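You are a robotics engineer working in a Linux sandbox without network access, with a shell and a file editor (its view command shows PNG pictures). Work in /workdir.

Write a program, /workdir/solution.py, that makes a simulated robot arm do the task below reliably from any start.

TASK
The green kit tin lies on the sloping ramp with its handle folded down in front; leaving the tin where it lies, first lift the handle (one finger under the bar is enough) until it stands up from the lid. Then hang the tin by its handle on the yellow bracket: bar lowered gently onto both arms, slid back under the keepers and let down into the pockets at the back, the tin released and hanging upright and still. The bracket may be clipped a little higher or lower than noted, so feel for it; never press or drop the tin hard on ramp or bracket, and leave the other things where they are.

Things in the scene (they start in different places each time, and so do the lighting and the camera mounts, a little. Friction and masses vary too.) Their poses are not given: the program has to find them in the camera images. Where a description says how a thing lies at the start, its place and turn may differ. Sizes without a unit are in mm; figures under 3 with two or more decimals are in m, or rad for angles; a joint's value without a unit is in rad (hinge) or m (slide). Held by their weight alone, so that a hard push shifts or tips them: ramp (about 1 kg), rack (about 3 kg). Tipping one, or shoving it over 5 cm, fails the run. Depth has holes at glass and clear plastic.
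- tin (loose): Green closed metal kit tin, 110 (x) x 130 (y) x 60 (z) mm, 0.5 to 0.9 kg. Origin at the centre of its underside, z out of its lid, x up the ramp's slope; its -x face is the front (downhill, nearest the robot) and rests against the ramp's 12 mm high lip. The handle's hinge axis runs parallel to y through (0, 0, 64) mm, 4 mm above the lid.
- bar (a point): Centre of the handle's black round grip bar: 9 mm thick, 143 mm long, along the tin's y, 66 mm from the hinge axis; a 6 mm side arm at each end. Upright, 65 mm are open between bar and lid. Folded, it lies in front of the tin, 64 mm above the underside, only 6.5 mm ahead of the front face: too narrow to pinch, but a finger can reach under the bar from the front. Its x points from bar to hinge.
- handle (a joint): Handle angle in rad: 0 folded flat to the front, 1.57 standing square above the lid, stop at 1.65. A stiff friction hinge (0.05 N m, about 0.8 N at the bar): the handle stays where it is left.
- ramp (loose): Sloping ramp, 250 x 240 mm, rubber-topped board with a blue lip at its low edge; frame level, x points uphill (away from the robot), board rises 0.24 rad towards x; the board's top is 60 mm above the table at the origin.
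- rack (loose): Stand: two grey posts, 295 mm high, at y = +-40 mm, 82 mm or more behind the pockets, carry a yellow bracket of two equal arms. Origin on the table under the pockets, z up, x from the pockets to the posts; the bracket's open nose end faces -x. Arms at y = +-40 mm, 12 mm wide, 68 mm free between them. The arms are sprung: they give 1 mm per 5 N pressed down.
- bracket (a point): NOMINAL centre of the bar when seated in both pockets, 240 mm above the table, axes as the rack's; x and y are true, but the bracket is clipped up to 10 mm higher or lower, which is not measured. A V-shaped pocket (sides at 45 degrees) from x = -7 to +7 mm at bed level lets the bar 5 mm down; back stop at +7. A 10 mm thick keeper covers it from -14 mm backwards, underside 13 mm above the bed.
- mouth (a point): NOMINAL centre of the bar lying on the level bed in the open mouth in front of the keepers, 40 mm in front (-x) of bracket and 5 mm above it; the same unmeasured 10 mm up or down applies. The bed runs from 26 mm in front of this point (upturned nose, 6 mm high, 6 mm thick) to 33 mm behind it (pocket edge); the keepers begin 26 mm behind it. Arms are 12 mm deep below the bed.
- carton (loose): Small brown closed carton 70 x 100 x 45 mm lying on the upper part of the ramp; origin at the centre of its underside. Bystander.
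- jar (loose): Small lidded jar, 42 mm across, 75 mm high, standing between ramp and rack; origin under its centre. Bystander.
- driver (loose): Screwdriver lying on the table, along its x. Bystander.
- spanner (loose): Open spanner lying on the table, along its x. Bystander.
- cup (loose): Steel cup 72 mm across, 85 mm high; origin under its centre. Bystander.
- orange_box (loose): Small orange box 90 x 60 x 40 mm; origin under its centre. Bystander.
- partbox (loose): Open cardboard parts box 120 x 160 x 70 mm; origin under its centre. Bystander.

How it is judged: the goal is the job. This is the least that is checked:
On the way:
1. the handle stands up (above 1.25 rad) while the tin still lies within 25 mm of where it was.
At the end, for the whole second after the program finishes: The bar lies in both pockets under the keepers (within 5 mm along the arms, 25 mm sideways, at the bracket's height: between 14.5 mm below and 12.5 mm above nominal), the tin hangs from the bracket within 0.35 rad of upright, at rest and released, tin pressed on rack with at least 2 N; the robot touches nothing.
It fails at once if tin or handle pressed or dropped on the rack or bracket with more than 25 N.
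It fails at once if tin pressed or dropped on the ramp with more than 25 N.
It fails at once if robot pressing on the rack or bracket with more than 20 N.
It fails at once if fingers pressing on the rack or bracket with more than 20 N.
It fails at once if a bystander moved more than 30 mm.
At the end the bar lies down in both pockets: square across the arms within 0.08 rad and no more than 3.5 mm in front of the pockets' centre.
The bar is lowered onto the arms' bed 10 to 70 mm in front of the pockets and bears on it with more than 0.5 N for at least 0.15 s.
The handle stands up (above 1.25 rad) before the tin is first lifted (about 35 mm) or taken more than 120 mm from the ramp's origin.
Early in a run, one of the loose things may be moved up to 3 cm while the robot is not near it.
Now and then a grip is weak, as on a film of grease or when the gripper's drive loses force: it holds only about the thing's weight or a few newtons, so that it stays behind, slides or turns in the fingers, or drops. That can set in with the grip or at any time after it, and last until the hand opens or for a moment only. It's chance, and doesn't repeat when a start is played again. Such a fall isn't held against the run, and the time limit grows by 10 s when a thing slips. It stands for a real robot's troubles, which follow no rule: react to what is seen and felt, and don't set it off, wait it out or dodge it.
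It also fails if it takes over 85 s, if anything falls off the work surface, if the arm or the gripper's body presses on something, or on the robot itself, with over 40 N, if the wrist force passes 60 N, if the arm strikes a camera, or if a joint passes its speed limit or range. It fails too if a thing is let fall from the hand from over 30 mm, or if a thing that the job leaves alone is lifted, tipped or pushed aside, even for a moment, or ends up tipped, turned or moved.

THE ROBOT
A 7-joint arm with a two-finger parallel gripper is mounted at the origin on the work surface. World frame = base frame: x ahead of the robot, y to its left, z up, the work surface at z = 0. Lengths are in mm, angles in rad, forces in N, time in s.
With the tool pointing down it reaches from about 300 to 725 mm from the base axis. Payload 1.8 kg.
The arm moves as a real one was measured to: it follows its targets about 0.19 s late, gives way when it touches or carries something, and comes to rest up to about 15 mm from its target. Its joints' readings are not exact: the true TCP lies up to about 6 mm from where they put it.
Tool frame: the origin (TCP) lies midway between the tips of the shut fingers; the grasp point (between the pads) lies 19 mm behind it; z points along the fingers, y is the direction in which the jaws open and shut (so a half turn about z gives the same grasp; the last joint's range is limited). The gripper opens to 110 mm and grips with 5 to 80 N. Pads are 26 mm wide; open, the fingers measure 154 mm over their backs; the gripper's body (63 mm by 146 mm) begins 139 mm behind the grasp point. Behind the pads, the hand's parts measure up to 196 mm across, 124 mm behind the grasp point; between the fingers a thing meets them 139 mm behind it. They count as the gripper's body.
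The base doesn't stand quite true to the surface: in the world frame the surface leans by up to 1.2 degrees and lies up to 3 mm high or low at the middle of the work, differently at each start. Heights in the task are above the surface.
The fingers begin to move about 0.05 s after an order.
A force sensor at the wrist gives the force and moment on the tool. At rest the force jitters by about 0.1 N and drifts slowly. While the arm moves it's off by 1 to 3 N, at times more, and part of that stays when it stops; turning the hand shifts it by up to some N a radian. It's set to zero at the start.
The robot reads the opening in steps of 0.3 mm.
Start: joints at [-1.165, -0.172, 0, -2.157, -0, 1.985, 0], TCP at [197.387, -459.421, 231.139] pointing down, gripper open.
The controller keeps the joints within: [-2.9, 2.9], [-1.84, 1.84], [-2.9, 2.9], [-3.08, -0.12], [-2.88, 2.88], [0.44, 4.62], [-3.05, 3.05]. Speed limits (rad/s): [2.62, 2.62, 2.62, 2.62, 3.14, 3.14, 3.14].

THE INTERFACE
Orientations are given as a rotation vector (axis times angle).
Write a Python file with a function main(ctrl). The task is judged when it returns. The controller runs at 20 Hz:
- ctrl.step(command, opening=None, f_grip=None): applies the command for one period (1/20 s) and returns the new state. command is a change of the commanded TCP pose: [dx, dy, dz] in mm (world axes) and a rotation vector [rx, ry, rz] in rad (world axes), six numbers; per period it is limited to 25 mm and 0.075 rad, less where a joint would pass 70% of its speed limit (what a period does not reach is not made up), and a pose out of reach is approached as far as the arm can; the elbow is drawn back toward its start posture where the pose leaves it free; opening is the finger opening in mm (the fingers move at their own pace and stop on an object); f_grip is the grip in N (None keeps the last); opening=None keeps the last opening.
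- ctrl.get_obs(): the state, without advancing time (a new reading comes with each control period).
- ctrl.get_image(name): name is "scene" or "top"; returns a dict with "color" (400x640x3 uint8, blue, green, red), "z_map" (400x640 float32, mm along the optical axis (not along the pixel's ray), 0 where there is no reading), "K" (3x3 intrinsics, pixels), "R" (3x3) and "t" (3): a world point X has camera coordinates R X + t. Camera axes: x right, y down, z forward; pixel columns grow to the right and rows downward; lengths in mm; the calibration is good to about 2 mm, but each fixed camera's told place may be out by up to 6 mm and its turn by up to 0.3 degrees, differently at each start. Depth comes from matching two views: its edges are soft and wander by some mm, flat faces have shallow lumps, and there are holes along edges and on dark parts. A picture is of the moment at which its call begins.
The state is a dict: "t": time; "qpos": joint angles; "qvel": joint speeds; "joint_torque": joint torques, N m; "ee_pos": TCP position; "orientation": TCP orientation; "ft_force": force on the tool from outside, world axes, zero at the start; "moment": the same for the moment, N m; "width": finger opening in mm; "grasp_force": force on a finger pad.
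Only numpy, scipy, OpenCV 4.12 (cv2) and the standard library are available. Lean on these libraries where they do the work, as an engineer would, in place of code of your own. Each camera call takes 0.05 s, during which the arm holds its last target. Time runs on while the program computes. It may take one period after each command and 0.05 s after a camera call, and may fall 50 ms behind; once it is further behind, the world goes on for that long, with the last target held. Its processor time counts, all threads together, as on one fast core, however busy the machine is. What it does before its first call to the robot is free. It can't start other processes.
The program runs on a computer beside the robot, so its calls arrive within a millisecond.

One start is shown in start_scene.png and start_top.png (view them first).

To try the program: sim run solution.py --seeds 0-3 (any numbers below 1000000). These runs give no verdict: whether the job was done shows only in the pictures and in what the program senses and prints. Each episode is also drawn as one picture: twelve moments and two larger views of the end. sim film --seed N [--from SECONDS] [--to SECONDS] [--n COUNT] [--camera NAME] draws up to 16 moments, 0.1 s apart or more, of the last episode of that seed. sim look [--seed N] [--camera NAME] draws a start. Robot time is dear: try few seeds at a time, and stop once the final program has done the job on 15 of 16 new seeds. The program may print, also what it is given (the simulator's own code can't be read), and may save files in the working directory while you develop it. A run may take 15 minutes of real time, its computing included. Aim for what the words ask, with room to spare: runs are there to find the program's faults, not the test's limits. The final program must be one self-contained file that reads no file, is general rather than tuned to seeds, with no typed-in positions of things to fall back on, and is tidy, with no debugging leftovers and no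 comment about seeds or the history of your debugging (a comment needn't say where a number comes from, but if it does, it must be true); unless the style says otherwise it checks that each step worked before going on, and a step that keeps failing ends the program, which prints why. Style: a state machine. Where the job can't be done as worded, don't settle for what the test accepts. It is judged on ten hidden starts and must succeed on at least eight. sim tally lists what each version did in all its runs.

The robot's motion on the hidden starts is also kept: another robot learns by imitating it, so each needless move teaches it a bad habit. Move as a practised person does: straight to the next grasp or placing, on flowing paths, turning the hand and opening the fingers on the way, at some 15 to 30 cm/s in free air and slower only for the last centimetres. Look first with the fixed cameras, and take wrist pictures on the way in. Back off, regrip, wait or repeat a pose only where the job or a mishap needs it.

View /workdir/start_scene.png

View /workdir/start_top.png

```bash
cd /workdir; ls -la; sim --help; sim run --help; sim film --help; sim look --help; nproc; python3 -c "import matplotlib; print(matplotlib.__version__)"
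```

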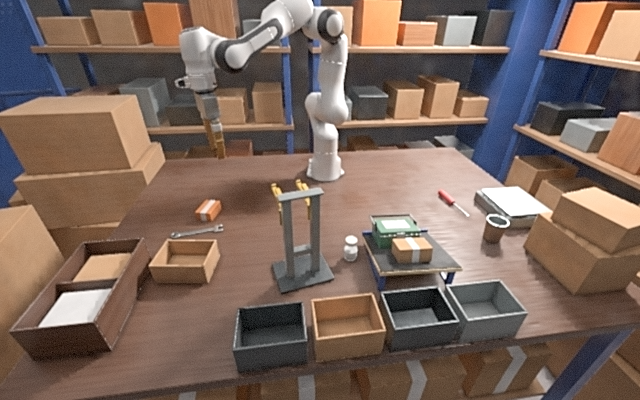

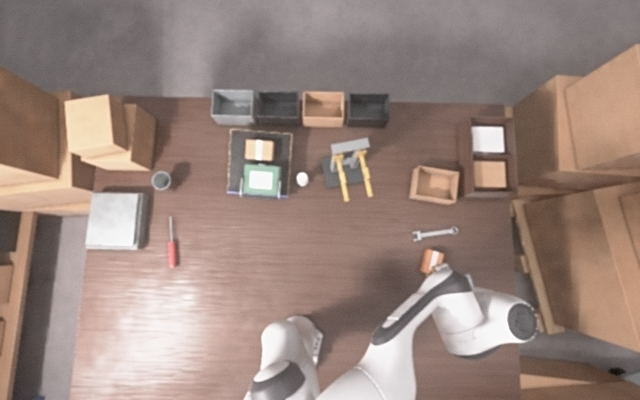

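```text
total 752
drwxr-xr-x  3 agent agent   4096 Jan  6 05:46 .
drwxr-xr-x 23 root  root    4096 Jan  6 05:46 ..
drwxr-xr-x  2 agent agent   4096 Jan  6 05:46 pics
-rw-r--r--  1 agent agent 429224 Jan  1  1970 start_scene.png
-rw-r--r--  1 agent agent 323761 Jan  1  1970 start_top.png
usage: sim [-h] {run,look,film,tally} ...

positional arguments:
  {run,look,film,tally}

options:
  -h, --help            show this help message and exit
usage: sim run [-h] [--seeds SEEDS] [--film] program

positional arguments:
  program

options:
  -h, --help     show this help message and exit
  --seeds SEEDS
  --film
usage: sim film [-h] [--seed SEED] [--from START] [--to STOP] [--n N]
                [--camera CAMERA]

options:
  -h, --help       show this help message and exit
  --seed SEED
  --from START
  --to STOP
  --n N
  --camera CAMERA
usage: sim look [-h] [--seed SEED] [--camera CAMERA]

options:
  -h, --help       show this help message and exit
  --seed SEED
  --camera CAMERA
4
Traceback (most recent call last):
  File "<string>", line 1, in <module>
    import matplotlib; print(matplotlib.__version__)
    ^^^^^^^^^^^^^^^^^
ModuleNotFoundError: No module named 'matplotlib'
```

```bash
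cd /workdir; mkdir -p data; cat > grab.py <<'E'
import numpy as np, pickle, time
def main(ctrl):
    o=ctrl.get_obs()
    d={'obs':o}
    for n in ['top','scene']:
        d[n]=[ctrl.get_image(n) for _ in range(3)]
    fn='data/g_%d.pkl'%time.time_ns()
    pickle.dump(d,open(fn,'wb'))
    print(fn,o)
    for n in ['top','scene']:
        i=d[n][0]; print(i['K'],i['R'],-i['R'].T@i['t'])
E
time sim run grab.py --seeds 0-5; ls data pics
```

```text
seed 0: ran (1.6 s)
  peaks (forces smoothed over 0.04 s; joint_speed as a share of its limit): {'wrist_N': 0.1, 'joint_speed': 0.0}
  printed:
    data/g_1799214445232061564.pkl {'t': 0.0, 'qpos': array([-1.16500914e+00, -1.72918954e-01,  1.03343375e-04, -2.15614880e+00,
            1.79259009e-08,  1.98555970e+00,  1.69906676e-05]), 'qvel': array([-8.65605807e-04,  1.25068890e-04, -8.06734765e-04,  5.44309510e-05,
            2.89389342e-04,  9.58939879e-04, -3.46982876e-06]), 'joint_torque': array([-1.52593479e-01, -2.62704786e+01, -2.85675148e-01,  2.49718881e+01,
            7.35867341e-01,  2.60295645e+00, -2.01967627e-02]), 'ee_pos': array([ 197.64542876, -459.90999365,  232.04787203]), 'orientation': array([ 2.62249406, -1.72741892,  0.00303971]), 'ft_force': array([0., 0., 0.]), 'moment': array([-0.00156379, -0.00101152, -0.00235219]), 'grasp_force': 0.0, 'width': 110.376}
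    [[319.04873598   0.         319.73232768]
     [  0.         319.04873598 202.55765044]
     [  0.           0.           1.        ]] [[-0.00731419 -0.99993031 -0.00926704]
     [-0.98709505  0.00870219 -0.15989883]
     [ 0.15996833  0.00797792 -0.98708991]] [ 330.57408477  -77.06249381 1287.71853917]
    [[299.03403304   0.         325.45277778]
     [  0.         299.03403304 199.32105642]
     [  0.           0.           1.        ]] [[ 0.17627535  0.98420339  0.01645254]
     [ 0.56546534 -0.08756798 -0.82011024]
     [-0.80571456  0.15386856 -0.57196898]] [1306.18681963 -206.46297017  727.47420226]
seed 1: ran (1.6 s)
  peaks (forces smoothed over 0.04 s; joint_speed as a share of its limit): {'wrist_N': 0.08, 'joint_speed': 0.0}
  printed:
    data/g_1799214444854899920.pkl {'t': 0.0, 'qpos': array([-1.16499830e+00, -1.72915731e-01,  8.21955298e-05, -2.15616184e+00,
            3.00617512e-06,  1.98558554e+00, -4.63183417e-06]), 'qvel': array([-0.00075809,  0.00010208,  0.00103257,  0.0005834 ,  0.00053384,
            0.00058251,  0.00086186]), 'joint_torque': array([ 3.85920752e-01, -2.63716990e+01,  3.59911237e-01,  2.49849233e+01,
            8.02179278e-01,  2.60211500e+00, -2.11706171e-02]), 'ee_pos': array([ 197.64317575, -459.91434462,  232.04237566]), 'orientation': array([ 2.62250307, -1.72740526,  0.00305774]), 'ft_force': array([0., 0., 0.]), 'moment': array([ 0.00232116, -0.00531071,  0.00157123]), 'grasp_force': 0.0, 'width': 110.376}
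    [[319.04873598   0.         319.73232768]
     [  0.         319.04873598 202.55765044]
     [  0.           0.           1.        ]] [[-1.99635325e-02 -9.99797136e-01 -2.67277936e-03]
     [-9.88101180e-01  2.01376240e-02 -1.52481258e-01]
     [ 1.52504149e-01 -4.03088117e-04 -9.88302748e-01]] [ 334.28786486  -50.72076511 1309.09722443]
    [[299.03403304   0.         325.45277778]
     [  0.         299.03403304 199.32105642]
     [  0.           0.           1.        ]] [[ 0.20947055  0.97780735  0.00385759]
     [ 0.52407849 -0.10893824 -0.84467402]
     [-0.82550822  0.17895601 -0.53526715]] [1320.0009671  -219.02178845  674.9969301 ]
seed 2: ran (1.6 s)
  peaks (forces smoothed over 0.04 s; joint_speed as a share of its limit): {'wrist_N': 0.09, 'joint_speed': 0.0}
  printed:
    data/g_1799214445797253319.pkl {'t': 0.0, 'qpos': array([-1.16498354e+00, -1.72906937e-01,  1.22346314e-04, -2.15614925e+00,
           -8.74833585e-06,  1.98559784e+00,  2.52912578e-06]), 'qvel': array([ 0.0006084 ,  0.00024336,  0.00023781, -0.0005654 ,  0.00023711,
            0.00019876,  0.00025915]), 'joint_torque': array([ -0.28175592, -26.23696954,  -0.47688208,  24.97685378,
             0.73875013,   2.60869917,  -0.0615668 ]), 'ee_pos': array([ 197.66791221, -459.91325146,  232.04503077]), 'orientation': array([ 2.62252821, -1.72732427,  0.00306362]), 'ft_force': array([0., 0., 0.]), 'moment': array([ 0.00058458,  0.00304978, -0.00166102]), 'grasp_force': 0.0, 'width': 110.376}
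    [[319.04873598   0.         319.73232768]
     [  0.         319.04873598 202.55765044]
     [  0.           0.           1.        ]] [[ 0.01436607 -0.99980473  0.01356914]
     [-0.98571474 -0.0164385  -0.16761929]
     [ 0.16780961 -0.01096727 -0.98575841]] [ 319.43966752  -53.39041226 1310.42031553]
    [[299.03403304   0.         325.45277778]
     [  0.         299.03403304 199.32105642]
     [  0.           0.           1.        ]] [[ 0.16748453  0.9858635  -0.00470027]
     [ 0.56034892 -0.09911598 -0.82230476]
     [-0.81114612  0.13508954 -0.56902794]] [1322.72389075 -202.08620097  712.79256562]
seed 3: ran (1.6 s)
  peaks (forces smoothed over 0.04 s; joint_speed as a share of its limit): {'wrist_N': 0.09, 'joint_speed': 0.0}
  printed:
    data/g_1799214445545733651.pkl {'t': 0.0, 'qpos': array([-1.16499410e+00, -1.72924398e-01,  1.82450282e-04, -2.15615221e+00,
            1.75700372e-05,  1.98557249e+00,  6.08132552e-06]), 'qvel': array([ 0.00014282, -0.00022939, -0.00019877, -0.00083139,  0.00026857,
           -0.0007988 ,  0.00037655]), 'joint_torque': array([-5.58243795e-01, -2.66268885e+01, -8.28273505e-01,  2.48490133e+01,
            7.12729724e-01,  2.58868629e+00, -1.01362345e-02]), 'ee_pos': array([ 197.69288948, -459.89345299,  232.05011462]), 'orientation': array([ 2.62257266, -1.72728862,  0.00306134]), 'ft_force': array([0., 0., 0.]), 'moment': array([-0.00154483, -0.0021476 , -0.00328405]), 'grasp_force': 0.0, 'width': 110.376}
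    [[319.04873598   0.         319.73232768]
     [  0.         319.04873598 202.55765044]
     [  0.           0.           1.        ]] [[ 0.02341299 -0.99964995 -0.01232103]
     [-0.98780632 -0.02123463 -0.15423285]
     [ 0.15391723  0.01578185 -0.9879577 ]] [ 311.0876854   -59.53660265 1306.45783032]
    [[299.03403304   0.         325.45277778]
     [  0.         299.03403304 199.32105642]
     [  0.           0.           1.        ]] [[ 0.17803457  0.98402017  0.00282778]
     [ 0.57564542 -0.10181753 -0.81133565]
     [-0.79808273  0.14607359 -0.58457374]] [1310.16843413 -211.78171232  726.64183907]
seed 4: ran (1.6 s)
  peaks (forces smoothed over 0.04 s; joint_speed as a share of its limit): {'wrist_N': 0.07, 'joint_speed': 0.0}
  printed:
    data/g_1799214452589890192.pkl {'t': 0.0, 'qpos': array([-1.16499573e+00, -1.72920148e-01,  7.64463371e-05, -2.15614518e+00,
            5.27490937e-06,  1.98557619e+00, -1.76844868e-05]), 'qvel': array([-2.05456915e-04, -3.54978801e-04, -5.25706372e-04, -1.32780949e-04,
            7.60328505e-05, -2.49086960e-04,  2.17183434e-04]), 'joint_torque': array([  0.30455269, -26.5619934 ,   0.20417982,  24.92044671,
             0.75255133,   2.62842301,  -0.07160656]), 'ee_pos': array([ 197.64412871, -459.91860935,  232.05164751]), 'orientation': array([ 2.62250761, -1.72739124,  0.00307574]), 'ft_force': array([0., 0., 0.]), 'moment': array([ 0.00609986, -0.00438117,  0.00655055]), 'grasp_force': 0.0, 'width': 110.376}
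    [[319.04873598   0.         319.73232768]
     [  0.         319.04873598 202.55765044]
     [  0.           0.           1.        ]] [[ 0.01170886 -0.99987879 -0.01026201]
     [-0.98721372 -0.00992774 -0.15909276]
     [ 0.1589716   0.01199359 -0.9872103 ]] [ 329.10448601  -60.62643703 1314.78184561]
    [[299.03403304   0.         325.45277778]
     [  0.         299.03403304 199.32105642]
     [  0.           0.           1.        ]] [[ 0.17905459  0.98373651 -0.01421049]
     [ 0.52727454 -0.10814615 -0.84278465]
     [-0.83061484  0.14341163 -0.53806327]] [1330.38588176 -180.04503866  707.19790484]
seed 5: ran (1.6 s)
  peaks (forces smoothed over 0.04 s; joint_speed as a share of its limit): {'wrist_N': 0.08, 'joint_speed': 0.0}
  printed:
    data/g_1799214452860191288.pkl {'t': 0.0, 'qpos': array([-1.16499322e+00, -1.72912949e-01,  1.02503555e-04, -2.15616583e+00,
            7.22805987e-06,  1.98557082e+00, -2.07388149e-05]), 'qvel': array([-0.00039062, -0.00112001,  0.00034276, -0.00059164,  0.00029156,
           -0.00108195, -0.00028853]), 'joint_torque': array([-1.92337256e-01, -2.61416754e+01, -3.65690556e-01,  2.49520760e+01,
            7.18546540e-01,  2.61296185e+00, -4.44274714e-03]), 'ee_pos': array([ 197.65267712, -459.90252384,  232.03778418]), 'orientation': array([ 2.62254735, -1.72736017,  0.00302989]), 'ft_force': array([0., 0., 0.]), 'moment': array([-0.00051551,  0.00137985,  0.00221192]), 'grasp_force': 0.0, 'width': 110.376}
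    [[319.04873598   0.         319.73232768]
     [  0.         319.04873598 202.55765044]
     [  0.           0.           1.        ]] [[-1.60771972e-02 -9.99870664e-01 -4.22669033e-04]
     [-9.87678570e-01  1.59469674e-02 -1.55681522e-01]
     [ 1.55668127e-01 -2.08546138e-03 -9.87807211e-01]] [ 323.05599173  -62.5996498  1296.52690319]
    [[299.03403304   0.         325.45277778]
     [  0.         299.03403304 199.32105642]
     [  0.           0.           1.        ]] [[ 0.17617316  0.98377044  0.03404028]
     [ 0.55580247 -0.07087256 -0.82828781]
     [-0.81243254  0.16484175 -0.55926788]] [1312.51998052 -222.77052495  708.6401456 ]
6 run
data:
g_1799214444854899920.pkl
g_1799214445232061564.pkl
g_1799214445545733651.pkl
g_1799214445797253319.pkl
g_1799214452589890192.pkl
g_1799214452860191288.pkl

pics:

real	0m16.980s
user	0m0.044s
sys	0m0.006s
```

```bash
cd /workdir; cat > viz.py <<'E'
import numpy as np, pickle, glob, cv2
fs=sorted(glob.glob('data/g_*.pkl'))
def cloud(i):
    v,u=np.mgrid[:400,:640]; z=i['z_map']; K=i['K']
    P=np.stack([(u-K[0,2])/K[0,0]*z,(v-K[1,2])/K[1,1]*z,z],-1)
    return (P-i['t'])@i['R']
if __name__=='__main__':
  rows=[]
  for f in fs[:3]:
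    d=pickle.load(open(f,'rb'))
    r=[]
    i=d['top'][0]; P=cloud(i)
    h=cv2.applyColorMap(np.clip(P[...,2]/300*255+10,0,255).astype(np.uint8),cv2.COLORMAP_TURBO); h[i['z_map']==0]=0
    rows.append(np.hstack([cv2.resize(x[115:225,205:405],None,fx=4.5,fy=4.5,interpolation=cv2.INTER_NEAREST) for x in (i['color'],h)]))
  cv2.imwrite('a.png',np.vstack(rows))
  rows=[]
  for f in fs[:3]:
    d=pickle.load(open(f,'rb'))
    i=d['scene'][0]; P=cloud(i)
    h=cv2.applyColorMap(np.clip(P[...,2]/300*255+10,0,255).astype(np.uint8),cv2.COLORMAP_TURBO); h[i['z_map']==0]=0
    rows.append(np.hstack([cv2.resize(x[170:300,250:475],None,fx=4,fy=4,interpolation=cv2.INTER_NEAREST) for x in (i['color'],h)]))
  cv2.imwrite('b.png',np.vstack(rows))
E
python3 viz.py; sim look --seed 0 --camera wrist; sim look --seed 0
```

View /workdir/a.png

View /workdir/b.png

```text
picture: /workdir/pics/look_2.png
refused: cameras: scene, top
```

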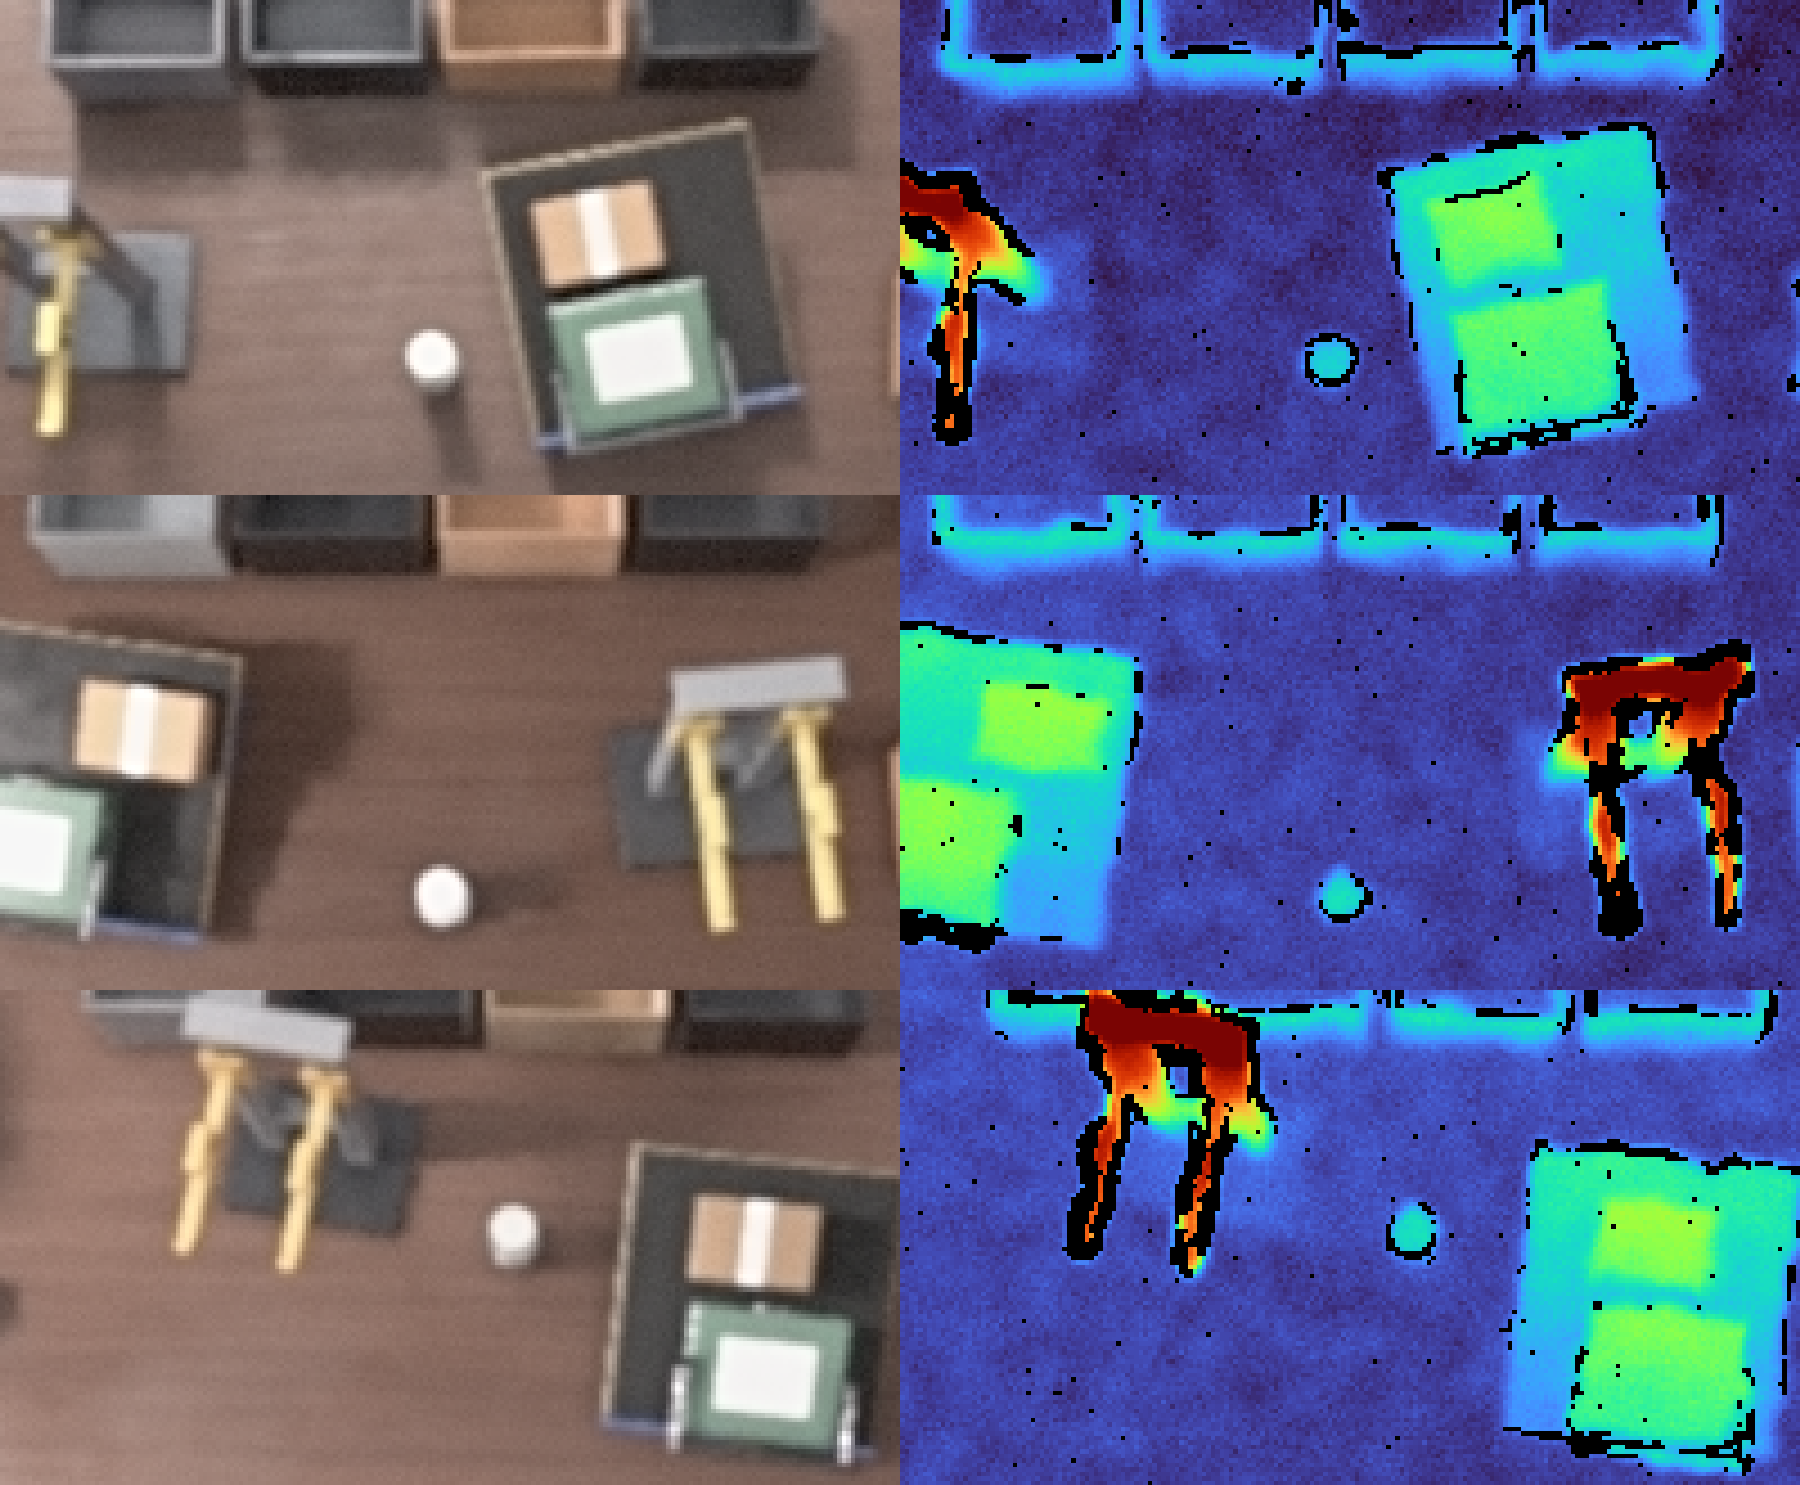

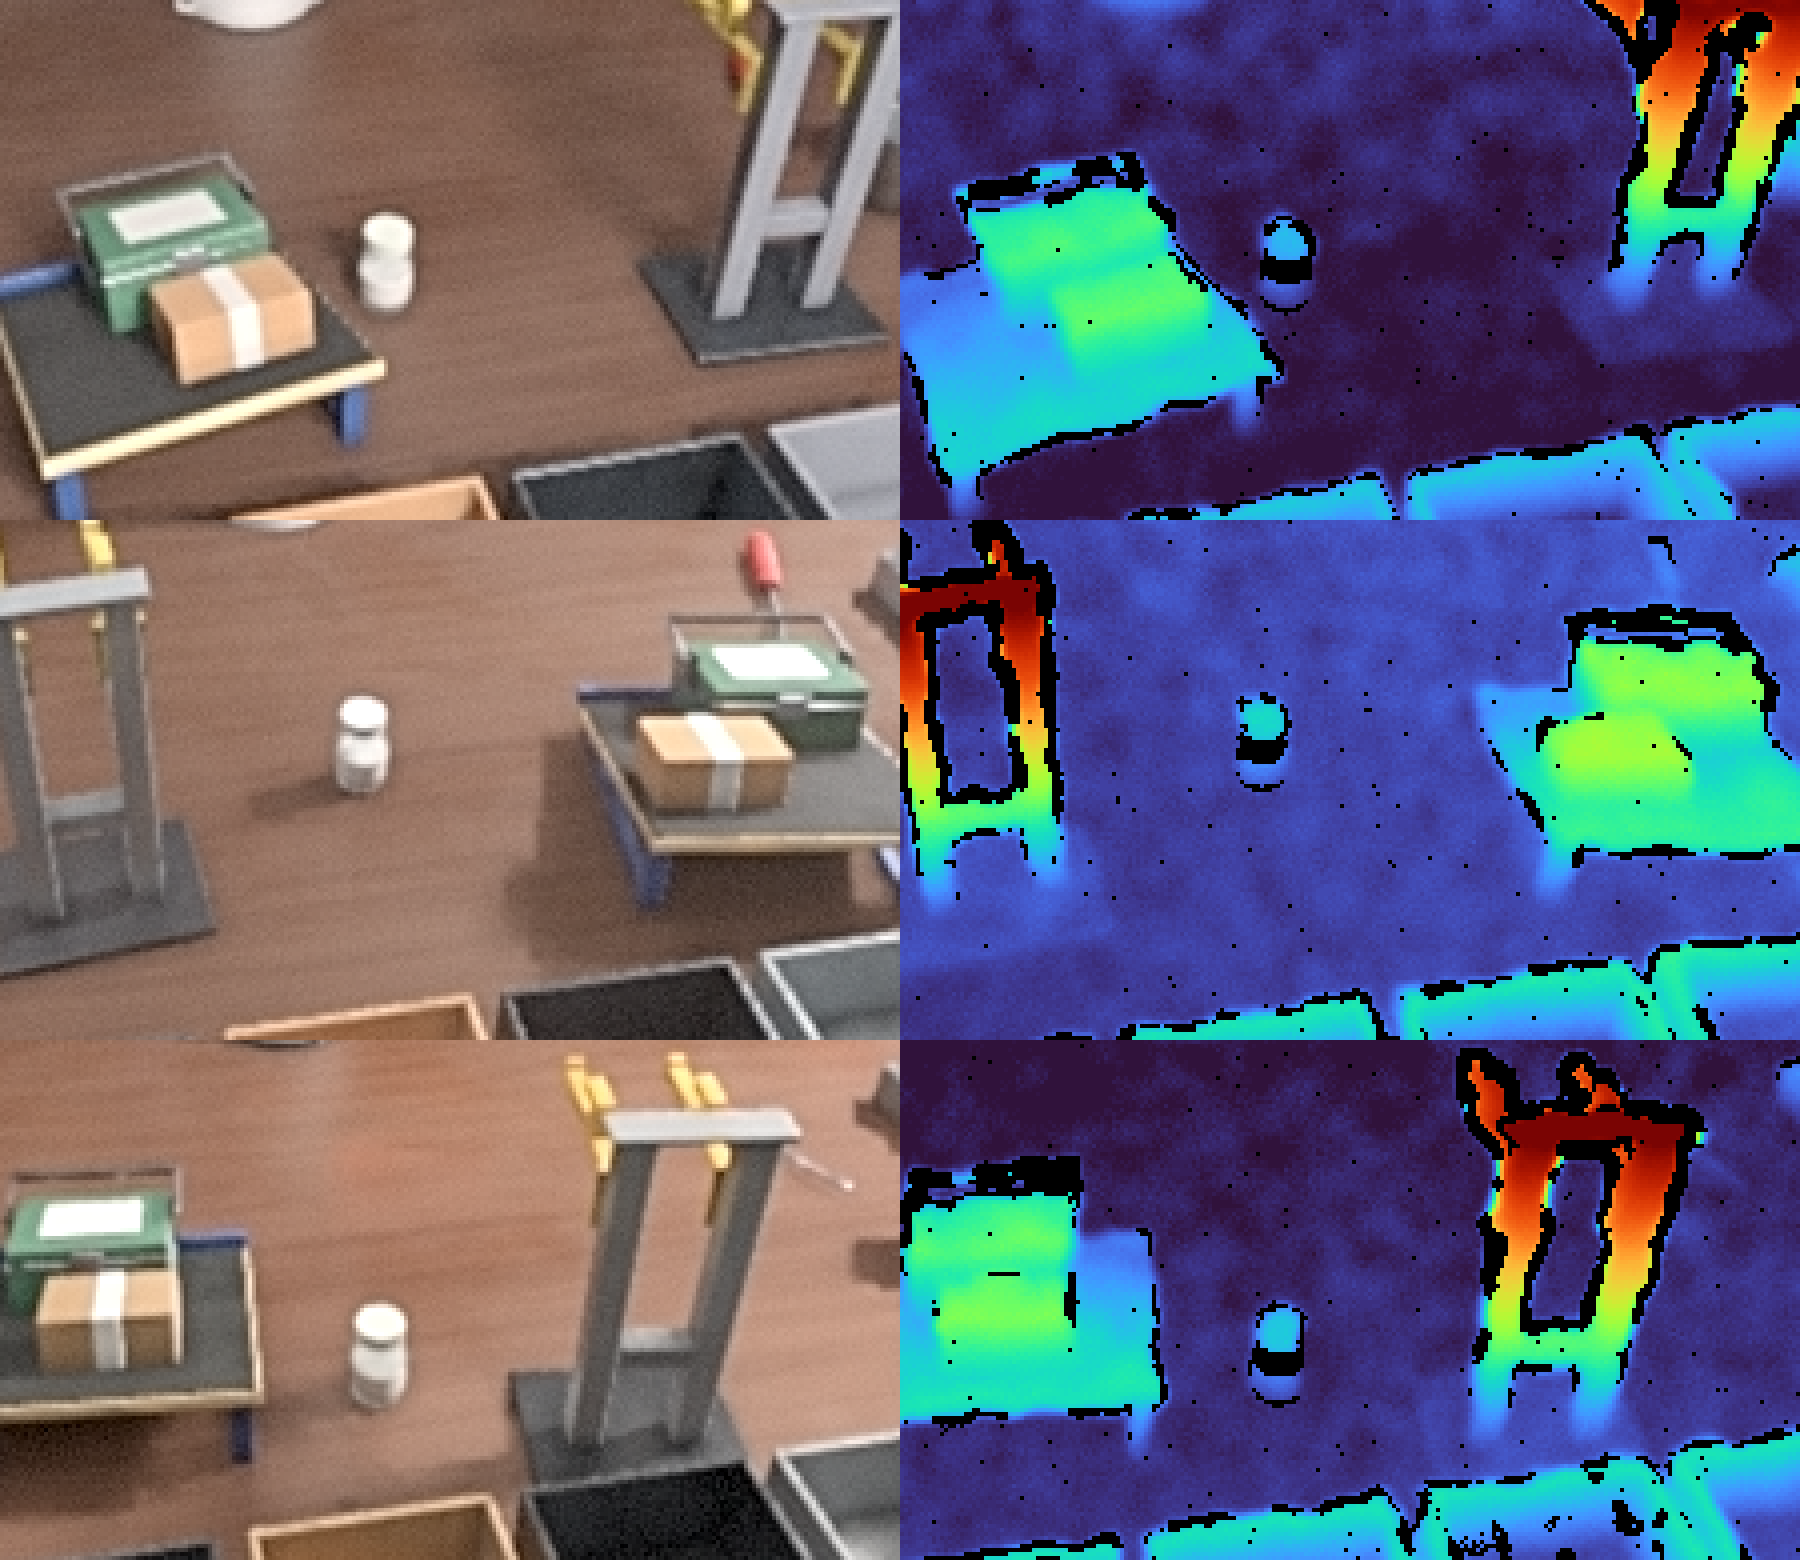

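View /workdir/pics/look_2.png

```bash
cd /workdir; cat > v2.py <<'E'
from viz import *
def crop(im,c,w,h,s):
    p=cv2.getRectSubPix(im,(w,h),(float(int(c[0])+.5),float(int(c[1])+.5)))
    return cv2.resize(p,None,fx=s,fy=s,interpolation=cv2.INTER_CUBIC)
rows=[]
for f in fs:
    d=pickle.load(open(f,'rb')); r=[]
    for n in ('top','scene'):
        im=np.mean([i['color'] for i in d[n]],0).astype(np.uint8); P=cloud(d[n][0])
        b,g,rr=[im[...,k].astype(int) for k in range(3)]
        ok=(P[...,0]>300)&(P[...,0]<800)&(abs(P[...,1])<400)
        for m in ((g>rr+12)&(g>b+5)&ok, (g>b+50)&(rr<g*1.25)&ok&(P[...,2]>200)):
            v,u=np.nonzero(m); r.append(crop(im,(np.median(u),np.median(v)),70,60,7))
    rows.append(np.hstack(r))
cv2.imwrite('a.png',np.vstack(rows[:3]));cv2.imwrite('b.png',np.vstack(rows[3:]))
cv2.imwrite('c.png',crop(d['scene'][0]['color'],(210,110),120,140,7))
E
python3 v2.py
```

View /workdir/a.png

View /workdir/b.png

View /workdir/c.png

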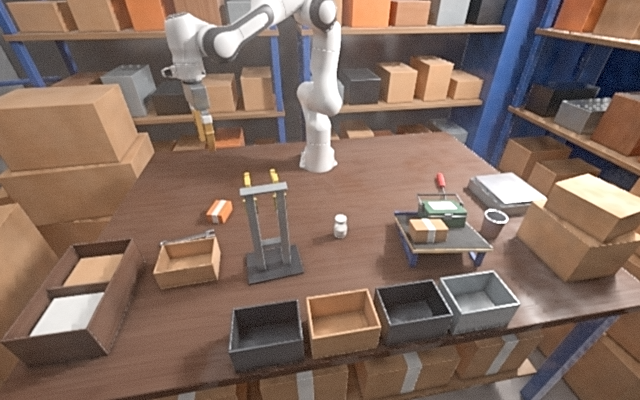

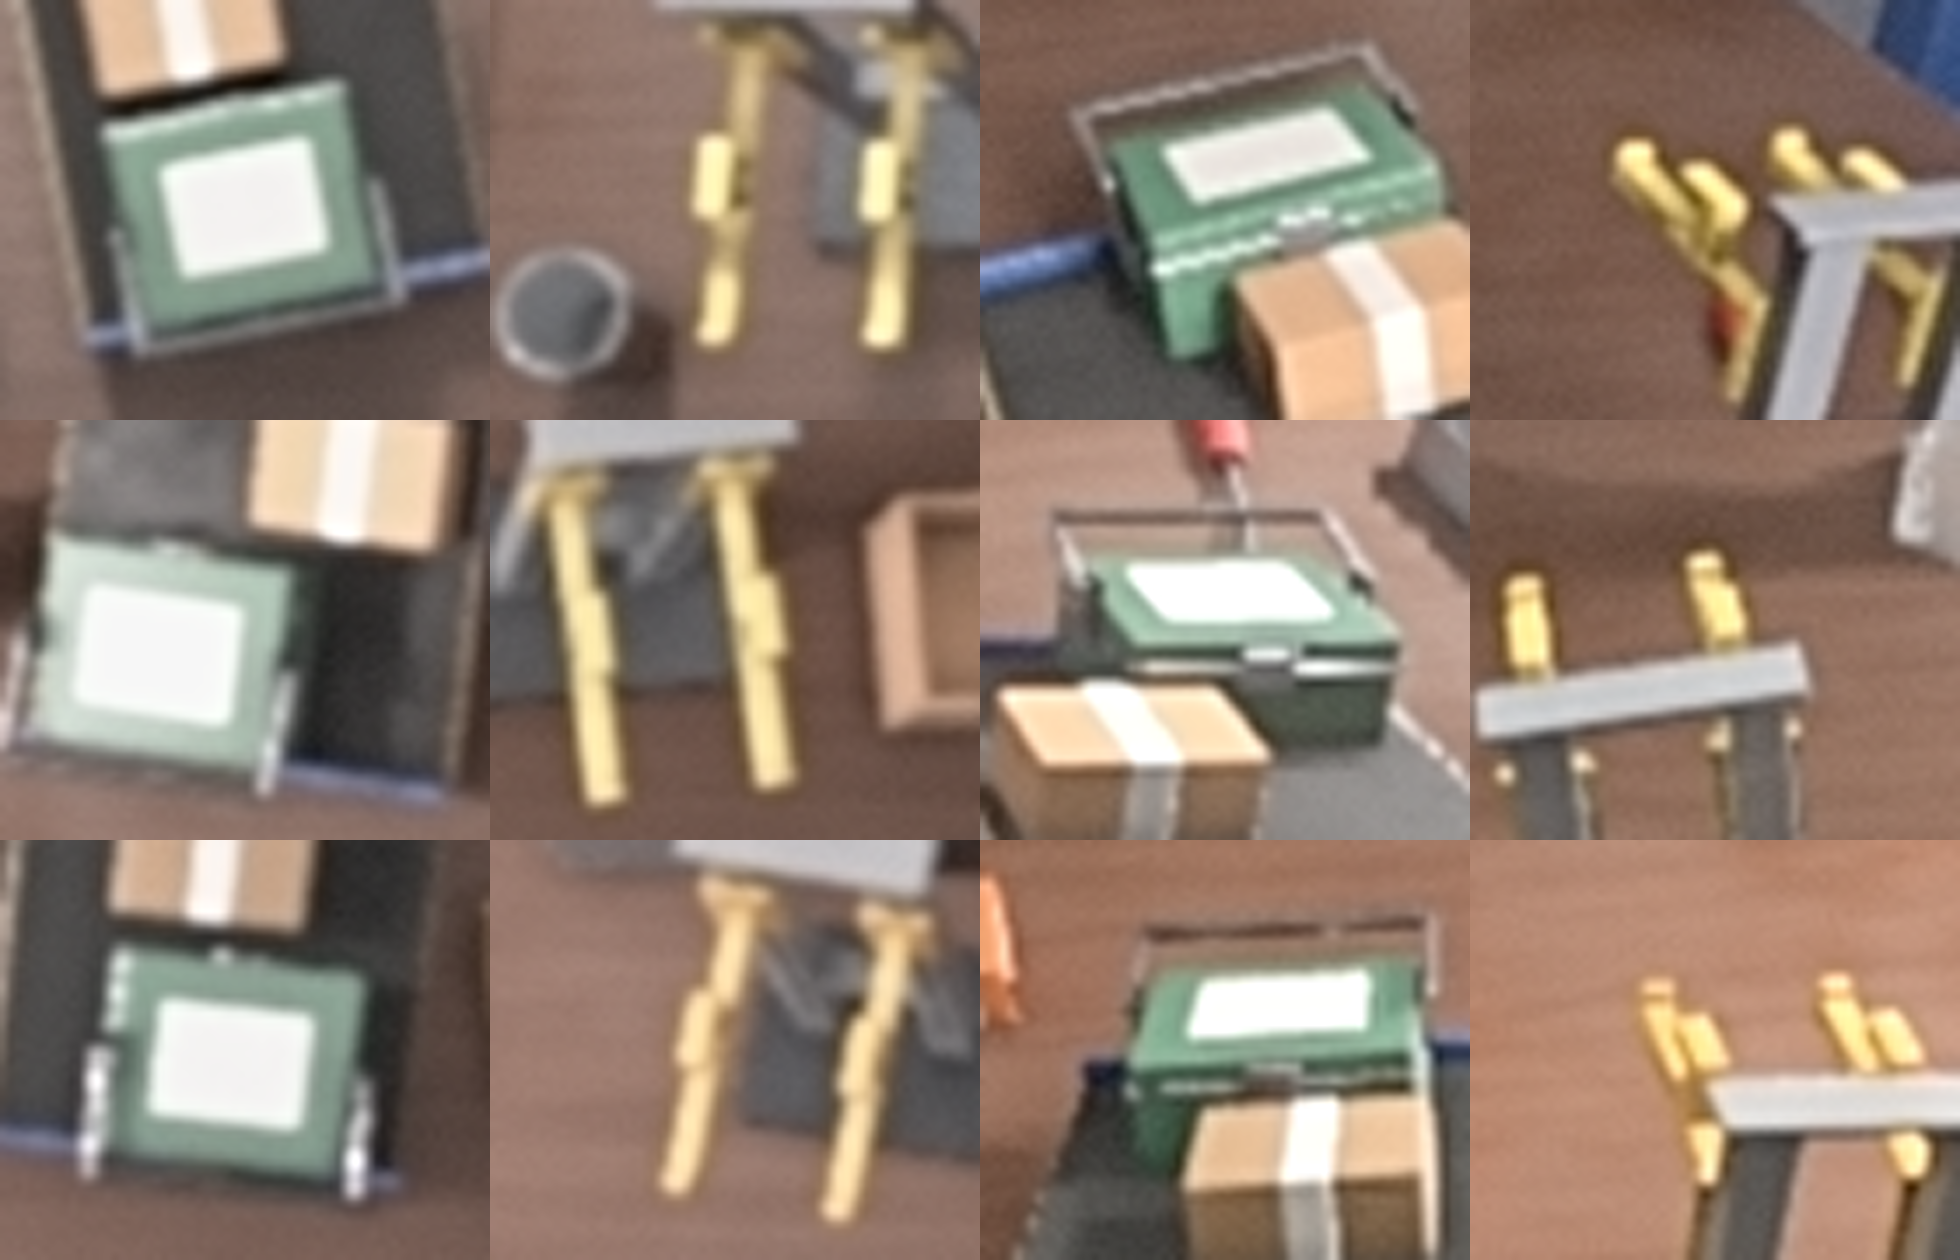

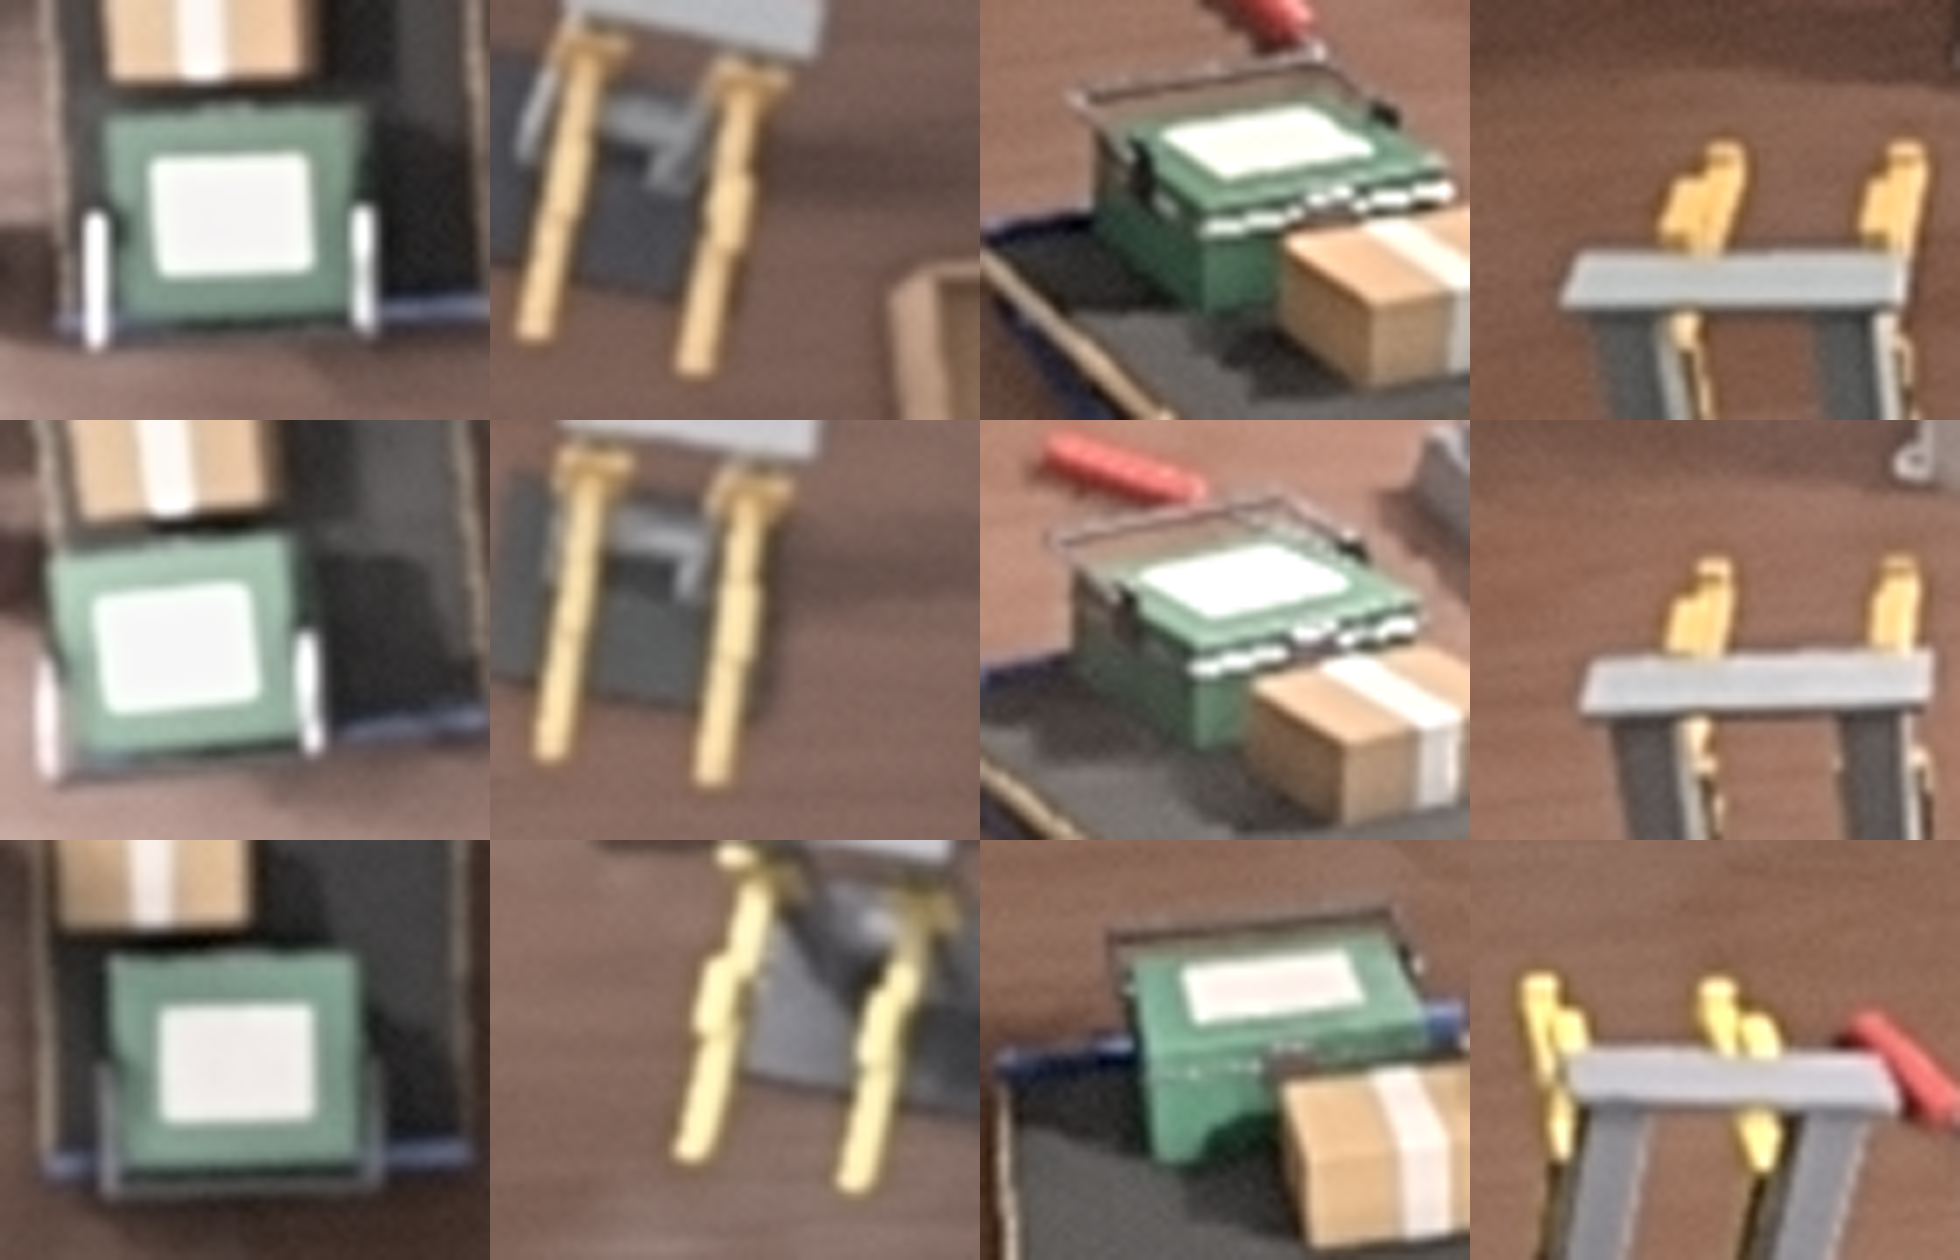

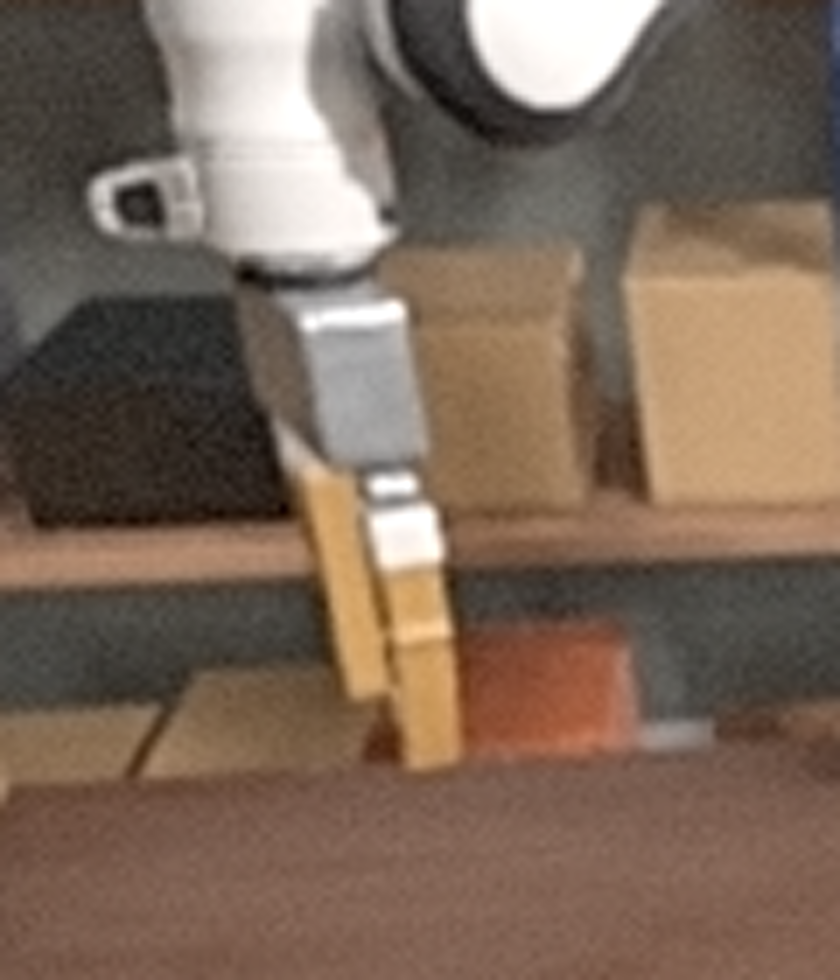

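```bash
cd /workdir; cat > v3.py <<'E'
from viz import *
np.set_printoptions(precision=3,suppress=True,linewidth=150)
def ortho(i,O,ex,ey,rx,ry,s=0.5,img=None):
    a,b=np.meshgrid(np.arange(*rx,s),np.arange(*ry,s))
    X=O+a[...,None]*ex+b[...,None]*ey
    c=(X@i['R'].T+i['t'])@i['K'].T
    return cv2.remap(i['color'] if img is None else img,(c[...,0]/c[...,2]).astype('f4'),(c[...,1]/c[...,2]).astype('f4'),cv2.INTER_CUBIC)
for f in fs:
    d=pickle.load(open(f,'rb')); print(f)
    for n in ('top','scene'):
        i=d[n][0];P=cloud(i); ok=(i['z_map']>0)&(P[...,0]>200)&(P[...,0]<800)&(abs(P[...,1])<450)
        Q=P[ok&(abs(P[...,2])<35)]; A=np.c_[Q[:,0]-550,Q[:,1],np.ones(len(Q))]; k=np.ones(len(Q),bool)
        for th in (15,8,5,5):
            c=np.linalg.lstsq(A[k],Q[k,2],rcond=None)[0]; r=Q[:,2]-A@c; k=abs(r)<th
        im=i['color'].astype(int); b,g,rr=im[...,0],im[...,1],im[...,2]
        H=P[...,2]-(c[0]*(P[...,0]-550)+c[1]*P[...,1]+c[2])
        m=((g>rr+8)&(g>b+3)&ok&(H>40)).astype('u1')
        nn,l,st,_=cv2.connectedComponentsWithStats(m); m=l==1+st[1:,4].argmax()
        hull=np.zeros_like(l,'u1'); cv2.fillConvexPoly(hull,cv2.convexHull(cv2.findNonZero(m.astype('u1'))),1)
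        w=(cv2.erode(hull,np.ones((3,3)))>0)&(rr>np.median(rr[m])/2+120)&(g<rr+15)
        nn,l,st,_=cv2.connectedComponentsWithStats(w.astype('u1')); w=(l==1+st[1:,4].argmax())&ok
        L=P[w]; u,s,vt=np.linalg.svd(L-L.mean(0),full_matrices=False)
        print(n,'slope deg',np.degrees(c[:2]),'z0 %.1f sd %.1f'%(c[2],r[k].std()),'label',L.mean(0),'H %.1f'%H[w].mean(),s/np.sqrt(len(L))*12**.5,vt[2], im[m].mean(0),im[w].mean(0))
E
python3 v3.py
cat > kin.py <<'E'
import numpy as np
from scipy.spatial.transform import Rotation as Ro
DH=[(0,333,0),(0,0,-np.pi/2),(0,316,np.pi/2),(82.5,0,np.pi/2),(-82.5,384,-np.pi/2),(0,0,np.pi/2),(88,107,np.pi/2)]
def frames(q):
    T=np.eye(4);o=[]
    for (a,d,al),t in zip(DH,q):
        ca,sa,c,s=np.cos(al),np.sin(al),np.cos(t),np.sin(t)
        T=T@np.array([[c,-s,0,a],[s*ca,c*ca,-sa,-d*sa],[s*sa,c*sa,ca,d*ca],[0,0,0,1]]);o.append(T)
    return o
q0=np.array([-1.165,-0.172,0,-2.157,0,1.985,0])
if __name__=='__main__':
    T=frames([-1.16500914,-0.172918954,0,-2.1561488,0,1.9855597,0])[-1]
    print(T[:3,:3].T@(np.array([197.645,-459.91,232.048])-T[:3,3]), T[:3,:3].T@Ro.from_rotvec([ 2.62249406, -1.72741892,  0.00303971]).as_matrix(),Ro.from_rotvec([ 2.62249406, -1.72741892,  0.00303971]).as_matrix())
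E
python3 kin.py
```

```text
data/g_1799214444854899920.pkl
top slope deg [-0.997  0.226] z0 4.2 sd 2.5 label [ 549.648 -154.536  110.056] H 106.5 [82.512 63.429  9.626] [-0.183 -0.018  0.983] [148.013 161.687 142.916] [236.169 240.618 238.374]
scene slope deg [-0.831  0.157] z0 -8.0 sd 2.3 label [ 550.15  -163.826   98.626] H 107.1 [80.53  74.144  6.704] [ 0.287  0.061 -0.956] [137.386 156.808 130.717] [223.915 232.294 231.635]
data/g_1799214445232061564.pkl
top slope deg [-0.027  0.707] z0 8.5 sd 2.5 label [560.224 351.948 122.193] H 109.4 [93.018 70.583  9.985] [-0.219  0.084  0.972] [184.266 195.024 182.104] [242.51  245.214 242.609]
scene slope deg [-0.238  0.827] z0 8.4 sd 2.2 label [550.56  351.236 122.078] H 108.6 [91.1   61.405  6.679] [ 0.23  -0.072 -0.971] [163.095 178.922 159.418] [254.065 254.788 253.853]
data/g_1799214445545733651.pkl
top slope deg [1.129 0.149] z0 8.7 sd 2.5 label [ 509.013 -247.424  112.651] H 105.4 [82.859 63.657  9.771] [ 0.319 -0.068 -0.945] [143.67  154.77  137.901] [237.547 240.647 238.482]
scene slope deg [1.139 0.148] z0 -2.1 sd 2.3 label [ 512.87  -244.716  104.266] H 107.8 [87.411 58.315  5.377] [-0.268 -0.102  0.958] [125.859 145.451 121.524] [252.567 254.433 253.483]
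data/g_1799214445797253319.pkl
top slope deg [0.402 0.806] z0 -0.3 sd 2.5 label [545.353 318.575 114.04 ] H 109.9 [84.611 64.811  8.898] [ 0.271  0.049 -0.961] [138.66  151.22  133.918] [238.902 242.694 240.573]
scene slope deg [0.248 1.102] z0 -3.0 sd 2.3 label [544.842 316.805 114.911] H 111.8 [95.141 52.677  5.783] [ 0.225 -0.042 -0.973] [103.572 120.512 102.16 ] [239.363 247.777 245.401]
data/g_1799214452589890192.pkl
top slope deg [-0.821 -0.25 ] z0 -2.3 sd 2.6 label [525.809 370.97  103.893] H 107.5 [84.602 65.852 10.717] [ 0.197  0.016 -0.98 ] [171.472 185.51  166.341] [244.374 247.597 243.837]
scene slope deg [-0.787 -0.192] z0 8.4 sd 2.3 label [537.249 372.142 116.899] H 109.6 [106.695  34.83    3.886] [-0.226  0.081  0.971] [146.74  163.269 145.674] [252.297 253.822 252.198]
data/g_1799214452860191288.pkl
top slope deg [-0.067  1.002] z0 -0.6 sd 2.5 label [ 506.15  -120.815  105.95 ] H 108.6 [82.99  61.186  9.161] [ 0.302  0.058 -0.952] [129.64  141.557 122.265] [229.784 233.602 234.696]
scene slope deg [0.034 0.868] z0 5.3 sd 2.3 label [ 509.105 -124.072  108.344] H 105.0 [89.709 67.601  6.865] [-0.265  0.072  0.962] [127.509 147.229 118.618] [231.101 241.296 243.291]
[-1.65253294e-04 -4.87749691e-02  2.41299872e+02] [[ 9.99999996e-01  8.48480547e-05  5.49164160e-09]
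 [-8.48480548e-05  9.99999996e-01  1.75290874e-05]
 [-4.00433267e-09 -1.75290878e-05  1.00000000e+00]] [[ 3.94819028e-01 -9.18758466e-01  9.03587313e-04]
 [-9.18755956e-01 -3.94820062e-01 -2.14757367e-03]
 [ 2.32985589e-03  1.77267237e-05 -9.99997286e-01]]
```

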